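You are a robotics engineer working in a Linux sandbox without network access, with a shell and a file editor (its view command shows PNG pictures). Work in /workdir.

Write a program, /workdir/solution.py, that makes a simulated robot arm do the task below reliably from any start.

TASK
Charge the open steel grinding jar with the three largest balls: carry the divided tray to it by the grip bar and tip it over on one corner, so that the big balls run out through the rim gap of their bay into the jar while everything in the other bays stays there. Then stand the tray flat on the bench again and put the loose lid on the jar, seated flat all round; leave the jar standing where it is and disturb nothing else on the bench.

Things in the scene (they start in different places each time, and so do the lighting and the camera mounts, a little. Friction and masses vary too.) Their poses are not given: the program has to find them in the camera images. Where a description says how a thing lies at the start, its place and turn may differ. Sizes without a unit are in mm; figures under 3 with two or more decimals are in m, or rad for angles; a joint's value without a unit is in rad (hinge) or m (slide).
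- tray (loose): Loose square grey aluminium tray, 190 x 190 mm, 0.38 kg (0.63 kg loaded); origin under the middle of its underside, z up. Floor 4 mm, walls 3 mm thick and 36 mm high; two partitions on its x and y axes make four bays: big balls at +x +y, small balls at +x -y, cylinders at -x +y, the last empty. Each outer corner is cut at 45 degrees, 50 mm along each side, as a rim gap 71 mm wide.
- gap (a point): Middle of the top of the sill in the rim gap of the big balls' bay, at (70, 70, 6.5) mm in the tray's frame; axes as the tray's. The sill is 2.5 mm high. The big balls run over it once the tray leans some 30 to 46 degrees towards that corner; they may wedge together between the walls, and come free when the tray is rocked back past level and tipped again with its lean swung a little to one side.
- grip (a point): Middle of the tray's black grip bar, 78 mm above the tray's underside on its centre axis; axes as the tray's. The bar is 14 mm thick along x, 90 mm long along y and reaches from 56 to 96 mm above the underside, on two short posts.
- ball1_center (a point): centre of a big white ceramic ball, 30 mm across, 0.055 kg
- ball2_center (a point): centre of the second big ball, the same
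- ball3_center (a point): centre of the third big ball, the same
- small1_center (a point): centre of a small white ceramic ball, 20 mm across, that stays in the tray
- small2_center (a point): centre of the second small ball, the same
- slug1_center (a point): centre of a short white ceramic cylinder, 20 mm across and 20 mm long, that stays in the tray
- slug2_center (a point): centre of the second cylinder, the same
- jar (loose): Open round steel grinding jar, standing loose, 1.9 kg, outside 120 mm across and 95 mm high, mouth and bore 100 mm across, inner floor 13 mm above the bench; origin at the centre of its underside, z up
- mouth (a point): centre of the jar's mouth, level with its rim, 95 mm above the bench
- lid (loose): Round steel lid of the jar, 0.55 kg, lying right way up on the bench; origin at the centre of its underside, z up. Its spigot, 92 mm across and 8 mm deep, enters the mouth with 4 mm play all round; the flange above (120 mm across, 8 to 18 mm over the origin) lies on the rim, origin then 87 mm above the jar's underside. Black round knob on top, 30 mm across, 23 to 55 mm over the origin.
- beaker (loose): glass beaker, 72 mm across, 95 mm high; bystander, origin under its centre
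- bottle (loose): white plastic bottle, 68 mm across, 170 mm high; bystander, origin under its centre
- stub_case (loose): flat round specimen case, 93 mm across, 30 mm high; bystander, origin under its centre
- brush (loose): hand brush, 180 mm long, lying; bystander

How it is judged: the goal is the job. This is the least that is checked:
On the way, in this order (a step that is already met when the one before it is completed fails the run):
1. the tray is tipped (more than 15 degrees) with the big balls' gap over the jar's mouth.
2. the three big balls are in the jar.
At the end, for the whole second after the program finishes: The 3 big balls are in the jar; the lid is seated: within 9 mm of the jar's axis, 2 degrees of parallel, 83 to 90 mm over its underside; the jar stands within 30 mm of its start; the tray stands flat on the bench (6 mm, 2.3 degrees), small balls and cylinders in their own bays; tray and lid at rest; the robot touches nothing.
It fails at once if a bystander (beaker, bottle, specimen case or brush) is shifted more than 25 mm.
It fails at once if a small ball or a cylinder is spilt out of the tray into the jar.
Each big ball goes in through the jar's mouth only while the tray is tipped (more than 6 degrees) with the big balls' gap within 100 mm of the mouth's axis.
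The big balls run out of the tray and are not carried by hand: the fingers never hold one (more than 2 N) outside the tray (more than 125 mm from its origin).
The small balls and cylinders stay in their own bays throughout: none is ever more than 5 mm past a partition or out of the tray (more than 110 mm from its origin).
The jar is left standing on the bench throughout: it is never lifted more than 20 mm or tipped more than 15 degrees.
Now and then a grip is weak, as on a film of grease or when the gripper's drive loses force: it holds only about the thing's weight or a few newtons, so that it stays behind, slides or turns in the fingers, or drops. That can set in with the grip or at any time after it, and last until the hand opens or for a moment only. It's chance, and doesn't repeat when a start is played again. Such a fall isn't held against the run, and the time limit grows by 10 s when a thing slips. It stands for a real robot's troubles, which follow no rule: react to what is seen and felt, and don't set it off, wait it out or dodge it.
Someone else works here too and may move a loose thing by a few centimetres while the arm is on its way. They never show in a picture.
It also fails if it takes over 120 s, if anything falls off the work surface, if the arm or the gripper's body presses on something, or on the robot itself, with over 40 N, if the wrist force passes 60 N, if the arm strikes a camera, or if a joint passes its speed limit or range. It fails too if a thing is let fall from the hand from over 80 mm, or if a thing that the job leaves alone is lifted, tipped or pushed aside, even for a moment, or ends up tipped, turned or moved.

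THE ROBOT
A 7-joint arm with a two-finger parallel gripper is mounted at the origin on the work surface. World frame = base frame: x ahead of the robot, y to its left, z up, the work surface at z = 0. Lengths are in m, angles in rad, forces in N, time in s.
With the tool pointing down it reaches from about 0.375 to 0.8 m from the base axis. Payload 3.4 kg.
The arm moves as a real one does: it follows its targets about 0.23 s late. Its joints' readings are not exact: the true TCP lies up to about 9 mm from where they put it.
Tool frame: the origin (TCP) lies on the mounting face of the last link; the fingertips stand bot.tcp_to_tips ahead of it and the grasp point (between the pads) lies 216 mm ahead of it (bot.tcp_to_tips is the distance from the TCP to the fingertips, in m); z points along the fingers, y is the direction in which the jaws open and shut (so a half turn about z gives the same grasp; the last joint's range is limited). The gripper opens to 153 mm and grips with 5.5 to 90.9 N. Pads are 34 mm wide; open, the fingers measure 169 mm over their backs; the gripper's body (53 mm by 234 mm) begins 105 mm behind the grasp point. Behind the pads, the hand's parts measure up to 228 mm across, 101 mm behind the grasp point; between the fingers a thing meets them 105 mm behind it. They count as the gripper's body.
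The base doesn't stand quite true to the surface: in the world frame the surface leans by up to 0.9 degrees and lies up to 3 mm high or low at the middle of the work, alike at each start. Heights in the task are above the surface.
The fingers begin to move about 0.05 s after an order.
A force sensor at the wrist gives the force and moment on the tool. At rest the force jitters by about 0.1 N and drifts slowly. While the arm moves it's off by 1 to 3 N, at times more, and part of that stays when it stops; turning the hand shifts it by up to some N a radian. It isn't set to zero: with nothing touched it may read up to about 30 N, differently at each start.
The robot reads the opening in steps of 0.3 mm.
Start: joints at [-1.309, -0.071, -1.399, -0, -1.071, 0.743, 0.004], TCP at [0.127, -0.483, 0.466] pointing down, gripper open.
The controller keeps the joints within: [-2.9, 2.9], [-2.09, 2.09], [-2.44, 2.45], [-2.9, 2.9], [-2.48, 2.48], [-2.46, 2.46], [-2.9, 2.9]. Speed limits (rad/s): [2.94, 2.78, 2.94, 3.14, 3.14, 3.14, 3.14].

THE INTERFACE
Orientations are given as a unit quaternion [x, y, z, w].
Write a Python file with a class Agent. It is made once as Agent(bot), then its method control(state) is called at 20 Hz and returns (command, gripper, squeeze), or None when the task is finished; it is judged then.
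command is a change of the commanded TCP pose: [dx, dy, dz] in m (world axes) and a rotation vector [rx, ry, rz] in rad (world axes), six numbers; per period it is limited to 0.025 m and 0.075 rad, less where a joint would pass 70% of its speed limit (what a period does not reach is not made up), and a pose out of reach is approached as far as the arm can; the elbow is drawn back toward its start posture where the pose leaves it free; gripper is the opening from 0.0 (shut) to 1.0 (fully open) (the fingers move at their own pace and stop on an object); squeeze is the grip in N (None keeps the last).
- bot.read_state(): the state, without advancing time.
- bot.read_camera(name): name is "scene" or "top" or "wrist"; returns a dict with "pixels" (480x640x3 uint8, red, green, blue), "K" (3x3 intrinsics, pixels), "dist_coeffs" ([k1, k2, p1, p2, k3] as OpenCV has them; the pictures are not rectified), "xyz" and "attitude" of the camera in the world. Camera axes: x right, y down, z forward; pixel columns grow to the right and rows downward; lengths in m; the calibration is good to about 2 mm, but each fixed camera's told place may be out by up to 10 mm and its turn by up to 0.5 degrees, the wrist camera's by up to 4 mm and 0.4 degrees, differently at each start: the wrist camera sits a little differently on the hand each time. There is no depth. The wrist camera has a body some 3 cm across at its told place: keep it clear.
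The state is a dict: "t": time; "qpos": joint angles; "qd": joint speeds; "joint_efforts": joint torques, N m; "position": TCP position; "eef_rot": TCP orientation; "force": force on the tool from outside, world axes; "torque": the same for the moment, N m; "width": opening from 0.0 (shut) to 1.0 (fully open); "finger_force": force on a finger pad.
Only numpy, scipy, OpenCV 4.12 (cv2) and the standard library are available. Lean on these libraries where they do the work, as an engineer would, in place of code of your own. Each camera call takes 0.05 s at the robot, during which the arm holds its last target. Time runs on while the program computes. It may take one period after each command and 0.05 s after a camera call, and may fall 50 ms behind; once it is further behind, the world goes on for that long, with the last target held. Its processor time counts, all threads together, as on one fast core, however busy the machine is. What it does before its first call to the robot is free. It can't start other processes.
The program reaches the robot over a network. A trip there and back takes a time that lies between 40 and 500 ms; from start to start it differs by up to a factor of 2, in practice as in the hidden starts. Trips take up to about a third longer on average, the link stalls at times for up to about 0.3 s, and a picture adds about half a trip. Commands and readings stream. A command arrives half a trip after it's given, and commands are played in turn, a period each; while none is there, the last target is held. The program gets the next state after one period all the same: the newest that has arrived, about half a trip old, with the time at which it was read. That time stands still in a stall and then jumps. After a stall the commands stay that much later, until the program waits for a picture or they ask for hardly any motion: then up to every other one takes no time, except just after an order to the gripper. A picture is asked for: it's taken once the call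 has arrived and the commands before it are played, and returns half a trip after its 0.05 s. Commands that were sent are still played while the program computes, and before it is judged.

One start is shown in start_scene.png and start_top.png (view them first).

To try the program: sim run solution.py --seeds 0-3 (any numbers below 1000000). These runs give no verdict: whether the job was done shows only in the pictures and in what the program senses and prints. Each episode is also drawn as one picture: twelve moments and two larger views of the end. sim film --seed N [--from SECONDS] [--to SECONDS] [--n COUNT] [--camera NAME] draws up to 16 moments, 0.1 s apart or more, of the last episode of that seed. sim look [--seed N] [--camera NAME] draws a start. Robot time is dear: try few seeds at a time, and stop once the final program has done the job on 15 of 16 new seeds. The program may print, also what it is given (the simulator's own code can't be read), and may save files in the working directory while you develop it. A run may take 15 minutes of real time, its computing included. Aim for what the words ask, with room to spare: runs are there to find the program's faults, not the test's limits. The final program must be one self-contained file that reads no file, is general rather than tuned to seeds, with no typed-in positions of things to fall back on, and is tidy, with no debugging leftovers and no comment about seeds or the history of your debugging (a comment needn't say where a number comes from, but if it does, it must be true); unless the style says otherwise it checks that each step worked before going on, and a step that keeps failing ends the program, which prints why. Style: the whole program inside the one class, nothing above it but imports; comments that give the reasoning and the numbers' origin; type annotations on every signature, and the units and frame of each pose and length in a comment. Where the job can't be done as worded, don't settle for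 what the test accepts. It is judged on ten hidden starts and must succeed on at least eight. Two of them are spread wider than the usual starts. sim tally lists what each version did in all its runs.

View /workdir/start_scene.png

View /workdir/start_top.png

```bash
cd /workdir; ls -la; sim --help; sim run --help; sim look --help; sim film --help; nproc; python3 -V; python3 -c "import matplotlib"
```

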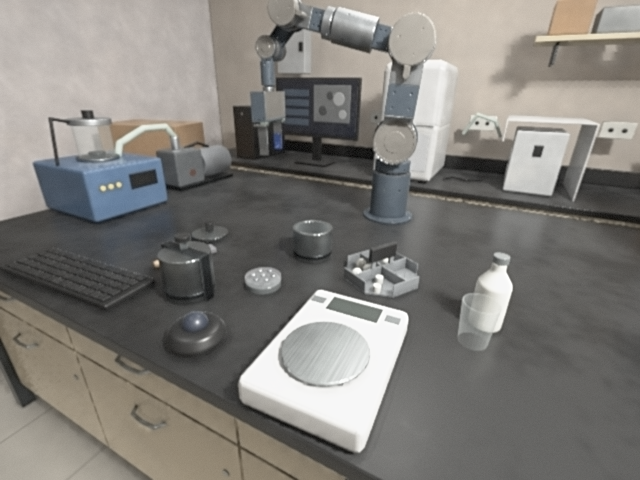

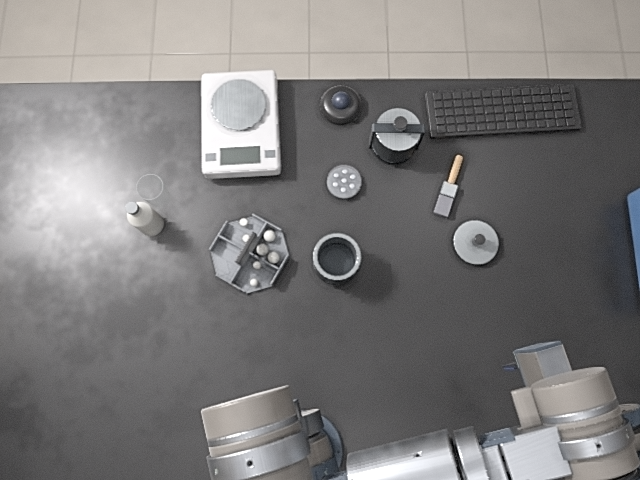

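```text
total 788
drwxr-xr-x  3 agent agent   4096 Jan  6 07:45 .
drwxr-xr-x 23 root  root    4096 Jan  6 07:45 ..
drwxr-xr-x  2 agent agent   4096 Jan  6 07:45 pics
-rw-r--r--  1 agent agent 386751 Jan  1  1970 start_scene.png
-rw-r--r--  1 agent agent 403713 Jan  1  1970 start_top.png
usage: sim [-h] {run,look,film,tally} ...

positional arguments:
  {run,look,film,tally}

options:
  -h, --help            show this help message and exit
usage: sim run [-h] [--seeds SEEDS] [--film] program

positional arguments:
  program

options:
  -h, --help     show this help message and exit
  --seeds SEEDS
  --film
usage: sim look [-h] [--seed SEED] [--camera CAMERA]

options:
  -h, --help       show this help message and exit
  --seed SEED
  --camera CAMERA
usage: sim film [-h] [--seed SEED] [--from START] [--to STOP] [--n N]
                [--camera CAMERA]

options:
  -h, --help       show this help message and exit
  --seed SEED
  --from START
  --to STOP
  --n N
  --camera CAMERA
4
Python 3.13.15
Traceback (most recent call last):
  File "<string>", line 1, in <module>
    import matplotlib
ModuleNotFoundError: No module named 'matplotlib'
```

```bash
cd /workdir; for s in 1 2 3 4 5 6 7 8; do sim look --seed $s --camera top; done; sim look --seed 1 --camera wrist; sim look --seed 1; ls pics; sim tally
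```

```text
picture: /workdir/pics/look_1.png
picture: /workdir/pics/look_2.png
picture: /workdir/pics/look_3.png
picture: /workdir/pics/look_4.png
picture: /workdir/pics/look_5.png
picture: /workdir/pics/look_6.png
picture: /workdir/pics/look_7.png
picture: /workdir/pics/look_8.png
picture: /workdir/pics/look_9.png
picture: /workdir/pics/look_10.png
look_1.png
look_10.png
look_2.png
look_3.png
look_4.png
look_5.png
look_6.png
look_7.png
look_8.png
look_9.png
no runs yet
```

```bash
cd /workdir; cat > mont.py <<E
import cv2,sys,numpy as np
out=sys.argv[1]; n=int(sys.argv[2]); ims=[cv2.imread(f) for f in sys.argv[3:]]
h=max(i.shape[0] for i in ims); w=max(i.shape[1] for i in ims)
ims=[cv2.copyMakeBorder(i,0,h-i.shape[0],0,w-i.shape[1],0) for i in ims]
while len(ims)%n: ims.append(ims[0]*0)
cv2.imwrite(out,np.vstack([np.hstack(ims[i:i+n]) for i in range(0,len(ims),n)]))
E
python3 mont.py m.png 3 pics/look_{1,2,3,4,5,6,7,8,9}.png
```

View /workdir/m.png

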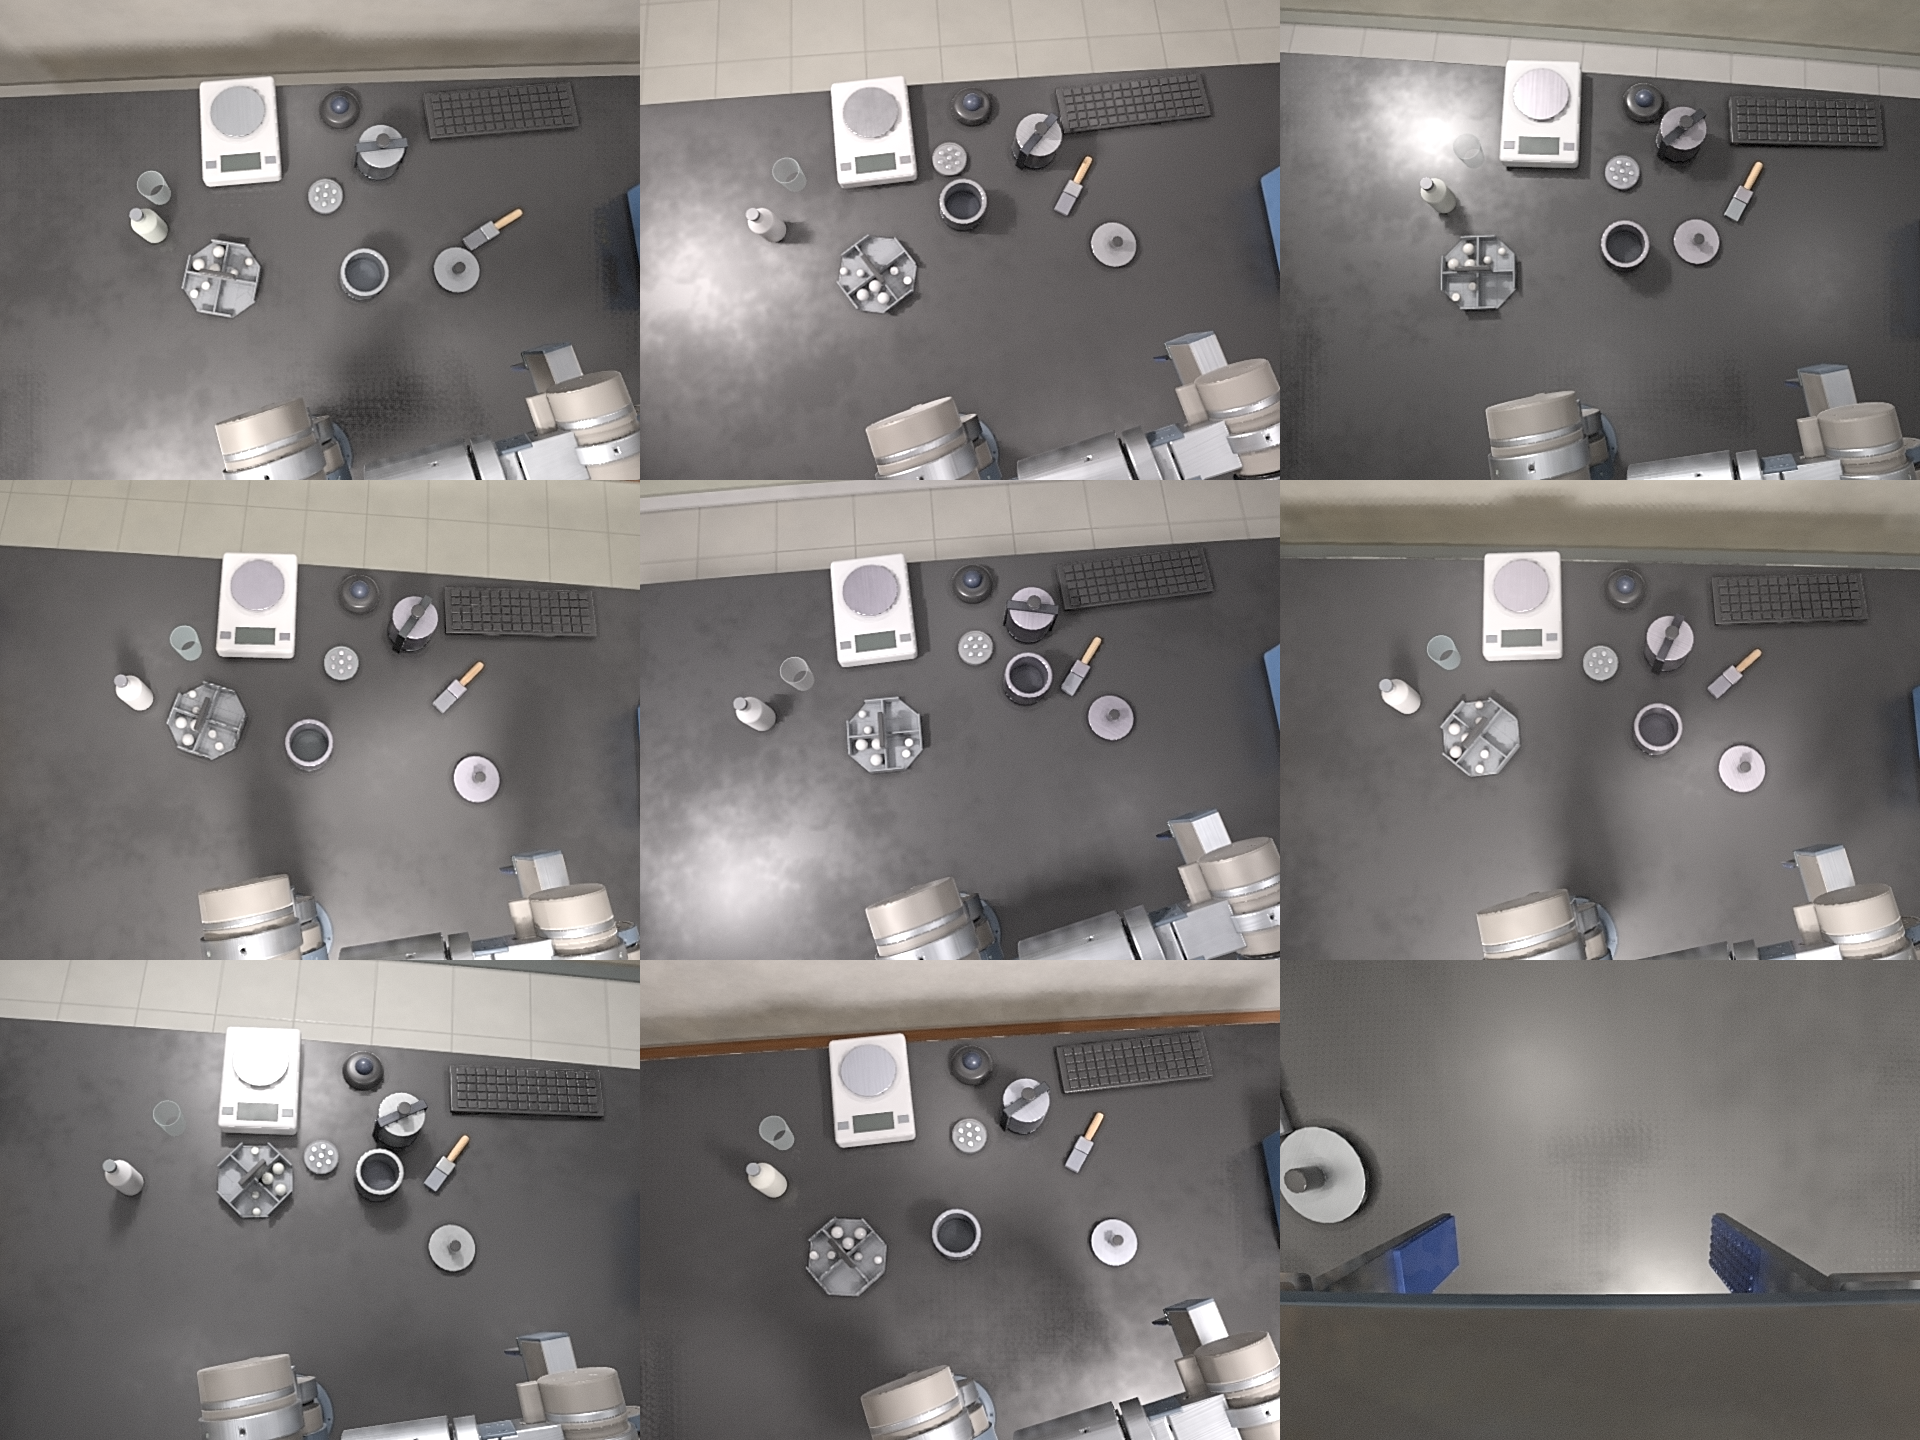

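```bash
cd /workdir; mkdir -p d; cat > probe.py <<'E'
import numpy as np, cv2, pickle, time
from scipy.spatial.transform import Rotation as R
class Agent:
    def __init__(s,bot):
        s.bot=bot; s.log=[]; s.shots=[]; s.g=s.run(); s.st=None
    def control(s,st):
        s.st=st; s.log.append(st)
        try: return next(s.g)
        except StopIteration:
            pickle.dump((s.log,s.shots),open('d/probe_%d.pkl'%int(time.time()),'wb')); return None
    def shot(s,*names):
        for n in names:
            c=s.bot.read_camera(n); c['name']=n; c['state']=s.bot.read_state(); s.shots.append(c)
    def go(s,p,r,T,w=1.0):
        n=int(T*20); dp=np.array(p)-s.p; dr=(r*s.r.inv()).as_rotvec(); u=np.linspace(0,1,n+1); u=u*u*(3-2*u)
        for d in np.diff(u): yield np.r_[dp*d,dr*d],w,None
        s.p=np.array(p); s.r=r
        for i in range(16): yield np.zeros(6),w,None
        print(round(s.st['t'],2),np.round(s.st['position']-s.p,4),np.round((R.from_quat(s.st['eef_rot'])*r.inv()).as_rotvec(),3),np.round(s.st['qpos'],2),np.round(s.st['force'],1))
    def run(s):
        print(s.st, s.bot.tcp_to_tips, [a for a in dir(s.bot) if a[0]!='_'])
        s.p=np.array(s.st['position']); s.r=R.from_quat(s.st['eef_rot']); r0=s.r
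        print(r0.as_matrix())
        s.shot('top','scene','wrist')
        for c in s.shots: print({k:v for k,v in c.items() if k not in('pixels','state')})
        Z=lambda a:R.from_euler('z',a,degrees=True)
        yield from s.go([.40,-.33,.466],Z(40)*r0,2); s.shot('wrist','top')
        yield from s.go([.50,-.1,.466],Z(75)*r0,2); s.shot('wrist','top','scene')
        yield from s.go([.50,.2,.466],Z(110)*r0,2); s.shot('wrist','top','scene')
        yield from s.go([.55,.2,.466],Z(190)*r0,2); s.shot('wrist')
        yield from s.go([.55,.1,.5],R.from_rotvec([.6,0,0])*Z(75)*r0,3); s.shot('wrist')
        yield from s.go([.55,-.1,.5],R.from_rotvec([-.6,0,0])*Z(75)*r0,3); s.shot('wrist')
        yield from s.go([.6,0,.5],R.from_rotvec([0,.6,0])*Z(0)*r0,3); s.shot('wrist')
        yield from s.go([.45,0,.55],R.from_rotvec([0,-.6,0])*Z(0)*r0,3); s.shot('wrist')
E
sim run probe.py --seeds 1
```

```text
seed 1: ran (35.81 s)
  peaks (forces smoothed over 0.04 s; joint_speed as a share of its limit): {'wrist_N': 0.56, 'joint_speed': 0.33}
  printed:
    {'t': 0.0, 'qpos': array([-1.30930578e+00, -7.04783145e-02, -1.39952450e+00,  6.84889618e-05,
           -1.07123725e+00,  7.42779983e-01,  3.69903816e-03]), 'qd': array([-1.15921931e-03,  2.26065216e-05,  1.14112978e-03,  1.64624505e-03,
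            1.17615699e-03,  6.98204564e-04,  7.36454683e-04]), 'joint_efforts': array([ 4.56495539e-01, -3.74012416e+01,  4.12236964e+01, -1.58872030e+00,
            3.15864979e+00,  7.53193559e-02,  3.97526222e-03]), 'position': array([ 0.12744752, -0.48335325,  0.46512236]), 'eef_rot': array([ 6.10343358e-01,  7.92136632e-01,  4.73090384e-04, -5.63984155e-04]), 'force': array([ 1.21426966, -7.87257677, -3.55401078]), 'torque': array([-0.09461024, -0.01074006, -0.02248725]), 'finger_force': 0.0, 'width': 1.0007063440156965} 0.2273 ['IKError', 'read_camera', 'read_state', 'tcp_to_tips']
    [[-2.54961334e-01  9.66951197e-01 -3.16009871e-04]
     [ 9.66950130e-01  2.54961523e-01  1.43795241e-03]
     [ 1.47100016e-03  6.10564796e-05 -9.99998916e-01]]
    {'K': array([[555.17613449,   0.        , 317.83899328],
           [  0.        , 555.17613449, 235.26028993],
           [  0.        ,   0.        ,   1.        ]]), 'dist_coeffs': array([-0.03814237,  0.        ,  0.        ,  0.        ,  0.        ]), 'xyz': array([ 0.22436116, -0.02335431,  1.46085473]), 'attitude': array([-0.68985384,  0.71545921, -0.07648589,  0.07981046]), 'name': 'top'}
    {'K': array([[338.95169968,   0.        , 320.4309172 ],
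           [  0.        , 338.95169968, 241.91895193],
           [  0.        ,   0.        ,   1.        ]]), 'dist_coeffs': array([0.00245322, 0.        , 0.        , 0.        , 0.        ]), 'xyz': array([1.30113903, 0.33718302, 0.42717755]), 'attitude': array([ 0.44318059,  0.70639587, -0.46381014, -0.29912538]), 'name': 'scene'}
    {'K': array([[358.66710122,   0.        , 319.41781769],
           [  0.        , 358.66710122, 239.82330579],
           [  0.        ,   0.        ,   1.        ]]), 'dist_coeffs': array([-0.054071,  0.      ,  0.      ,  0.      ,  0.      ]), 'xyz': array([ 0.13570581, -0.54929872,  0.44464571]), 'attitude': array([-0.12766237,  0.9863481 ,  0.10310581, -0.01374526]), 'name': 'wrist'}
    4.12 [-0.0008 -0.0006  0.0007] [-0.001 -0.001 -0.002] [-0.69 -0.02 -1.35  0.   -1.05  0.76 -0.07] [ 1.8 -6.8 -3.7]
    7.94 [-0.0003 -0.0008  0.0007] [-0.    -0.001 -0.002] [-0.2  -0.04 -1.37 -0.   -1.06  0.75 -0.19] [ 2.1 -6.  -3.2]
    12.26 [ 0.0001 -0.0011  0.0007] [ 0.001 -0.001 -0.002] [ 0.38  0.04 -1.3  -0.   -1.02  0.79 -0.22] [ 1.2 -4.8 -3.4]
    16.55 [-0.0002 -0.      0.0007] [ 0.001  0.001 -0.002] [ 0.35  0.17 -1.17 -0.   -0.95  0.85 -1.65] [-1.2 -5.2 -3.6]
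    20.89 [0.0002 0.     0.0007] [-0.    -0.002  0.   ] [-0.09  0.06 -1.29  0.62 -0.98  0.82  0.05] [ 1.5 -7.1 -3.5]
    25.2 [0.0001 0.     0.0009] [ 0.001 -0.002  0.001] [ 0.09  0.07 -1.3  -0.61 -0.99  0.79 -0.03] [ 2.1 -5.  -4. ]
    29.51 [ 0.0001 -0.0001  0.0004] [-0.001  0.     0.002] [ 0.    0.55 -0.7   0.   -0.98  1.51  1.32] [ 1.8 -7.7 -4.4]
    33.81 [ 0.0006 -0.0001  0.0008] [-0.001 -0.    -0.001] [ 0.01 -0.52 -1.67 -0.   -1.01  0.38  1.32] [ 0.5 -7.7 -3.3]
seed 1 drawn, picture: /workdir/pics/film_1_1.png
1 run
```

```bash
cd /workdir; cat > a1.py <<'E'
import pickle,glob,cv2,numpy as np
from scipy.spatial.transform import Rotation as R
np.set_printoptions(precision=4,suppress=True,linewidth=150)
log,sh=pickle.load(open(sorted(glob.glob('d/probe_*'))[-1],'rb'))
w=[c for c in sh if c['name']=='wrist']
for i,c in enumerate(sh): cv2.imwrite('d/p%d.png'%i,c['pixels'][...,::-1]); print(i,c['name'])
for c in w:
    s=c['state'];r=R.from_quat(s['eef_rot'])
    print(r.inv().apply(c['xyz']-s['position']),(r.inv()*R.from_quat(c['attitude'])).as_matrix().ravel())
t=np.array([s['t'] for s in log]);print(t[:60])
# POE fit
from scipy.optimize import least_squares
Q=np.array([s['qpos'] for s in log])[::4];P=np.array([s['position'] for s in log])[::4];Rr=R.from_quat([s['eef_rot'] for s in log][::4])
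print(Q.min(0),Q.max(0))
import itertools
# axes from angular increments at zero config
def fk(x,Q):
    W=x[:21].reshape(7,3);W=W/np.linalg.norm(W,axis=1)[:,None];A=x[21:42].reshape(7,3)
    p=np.tile(x[42:45],(len(Q),1));r=R.from_rotvec(np.tile(x[45:48],(len(Q),1)))
    for j in range(6,-1,-1):
        e=R.from_rotvec(Q[:,j:j+1]*W[j]);p=e.apply(p-A[j])+A[j];r=e*r
    return p,r
def res(x):
    p,r=fk(x,Q);W=x[:21].reshape(7,3);A=x[21:42].reshape(7,3)
    return np.r_[(p-P).ravel(),.3*(r*Rr.inv()).as_rotvec().ravel(),np.linalg.norm(W,axis=1)-1,1e-4*(W*A).sum(1)]
rng=np.random.default_rng(0)
for k in range(30):
    W=np.array([[0,0,1],[0,1,0],[0,rng.choice([-1,1]),0],[0,0,1],[0,rng.choice([-1,1]),0],[0,rng.choice([-1,1]),0],[0,0,1]])+rng.normal(0,.3 if k<10 else 1,(7,3))*np.array([0,0,0,1,1,1,1])[:,None]
    x=np.r_[W.ravel(),np.array([[0,0,z] for z in(0,.3,.7,.9,1.1,1.2,1.3)]).ravel(),0,0,1.4,rng.normal(0,1,3)]
    o=least_squares(res,x,max_nfev=60);print(k,o.cost)
    if o.cost<1e-4: print(o.x[:21].reshape(7,3),o.x[21:42].reshape(7,3),o.x[42:45],R.from_rotvec(o.x[45:]).as_matrix());break
E
python3 a1.py; python3 mont.py m.png 3 d/p{3,5,8,11,12,13,14,15,10}.png
```

View /workdir/m.png

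View /workdir/pics/film_1_1.png

```text
0 top
1 scene
2 wrist
3 wrist
4 top
5 wrist
6 top
7 scene
8 wrist
9 top
10 scene
11 wrist
12 wrist
13 wrist
14 wrist
15 wrist
[-0.0659 -0.0088  0.0204] [ 0.0003  0.9787  0.2055 -1.      0.0005 -0.0008 -0.0009 -0.2055  0.9787]
[-0.0659 -0.009   0.0204] [ 0.0006  0.9787  0.2055 -1.      0.0007 -0.0007 -0.0009 -0.2055  0.9787]
[-0.0659 -0.0089  0.0204] [ 0.0005  0.9787  0.2055 -1.      0.0007 -0.0007 -0.0008 -0.2055  0.9787]
[-0.0658 -0.009   0.0204] [ 0.0005  0.9787  0.2055 -1.      0.0007 -0.0007 -0.0009 -0.2055  0.9787]
[-0.0659 -0.0088  0.0204] [ 0.0004  0.9787  0.2055 -1.      0.0005 -0.0008 -0.0009 -0.2055  0.9787]
[-0.066  -0.0089  0.0206] [ 0.0005  0.9786  0.2058 -1.      0.0006 -0.0007 -0.0008 -0.2058  0.9786]
[-0.066  -0.0088  0.0203] [ 0.0003  0.9788  0.205  -1.      0.0005 -0.0007 -0.0008 -0.205   0.9788]
[-0.0659 -0.0088  0.0203] [ 0.0003  0.9787  0.2054 -1.      0.0004 -0.0007 -0.0008 -0.2054  0.9787]
[-0.0659 -0.0087  0.0203] [ 0.0003  0.9787  0.2054 -1.      0.0004 -0.0006 -0.0007 -0.2054  0.9787]
[0.     1.3833 1.4333 1.4667 1.5083 1.55   1.6333 1.6833 1.725  1.7833 1.8333 1.8833 1.9333 1.9833 2.0333 2.0667 2.1333 2.1833 2.2333 2.2833 2.325
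 2.375  2.425  2.475  2.5333 2.5833 2.625  2.675  2.7333 2.775  2.825  2.875  2.925  2.9833 3.025  3.0833 3.125  3.1833 3.2167 3.2667 3.325  3.375
 3.425  3.4833 3.525  3.5833 3.6333 3.6833 3.7333 3.775  3.825  3.8667 3.9333 3.9833 4.0167 4.05   4.125  5.2    5.2417 5.2917]
[-1.3093 -0.5239 -1.6746 -0.6129 -1.0923  0.3816 -1.6514] [ 0.3838  0.5505 -0.6921  0.6155 -0.9524  1.5223  1.3183]
0 0.038766963650892466
1 8.367522326940954e-27
[[-0. -0.  1.]
 [-0.  1.  0.]
 [ 0. -1. -0.]
 [-0. -0.  1.]
 [ 0. -1. -0.]
 [ 0.  1.  0.]
 [-0. -0.  1.]] [[ 0.      0.     -0.    ]
 [-0.      0.      0.3096]
 [-0.     -0.      0.6112]
 [-0.      0.0085  0.    ]
 [ 0.     -0.      1.052 ]
 [ 0.      0.      1.1902]
 [ 0.     -0.0019  0.    ]] [ 0.     -0.0019  1.3391] [[ 1. -0. -0.]
 [ 0.  1. -0.]
 [ 0.  0.  1.]]
```

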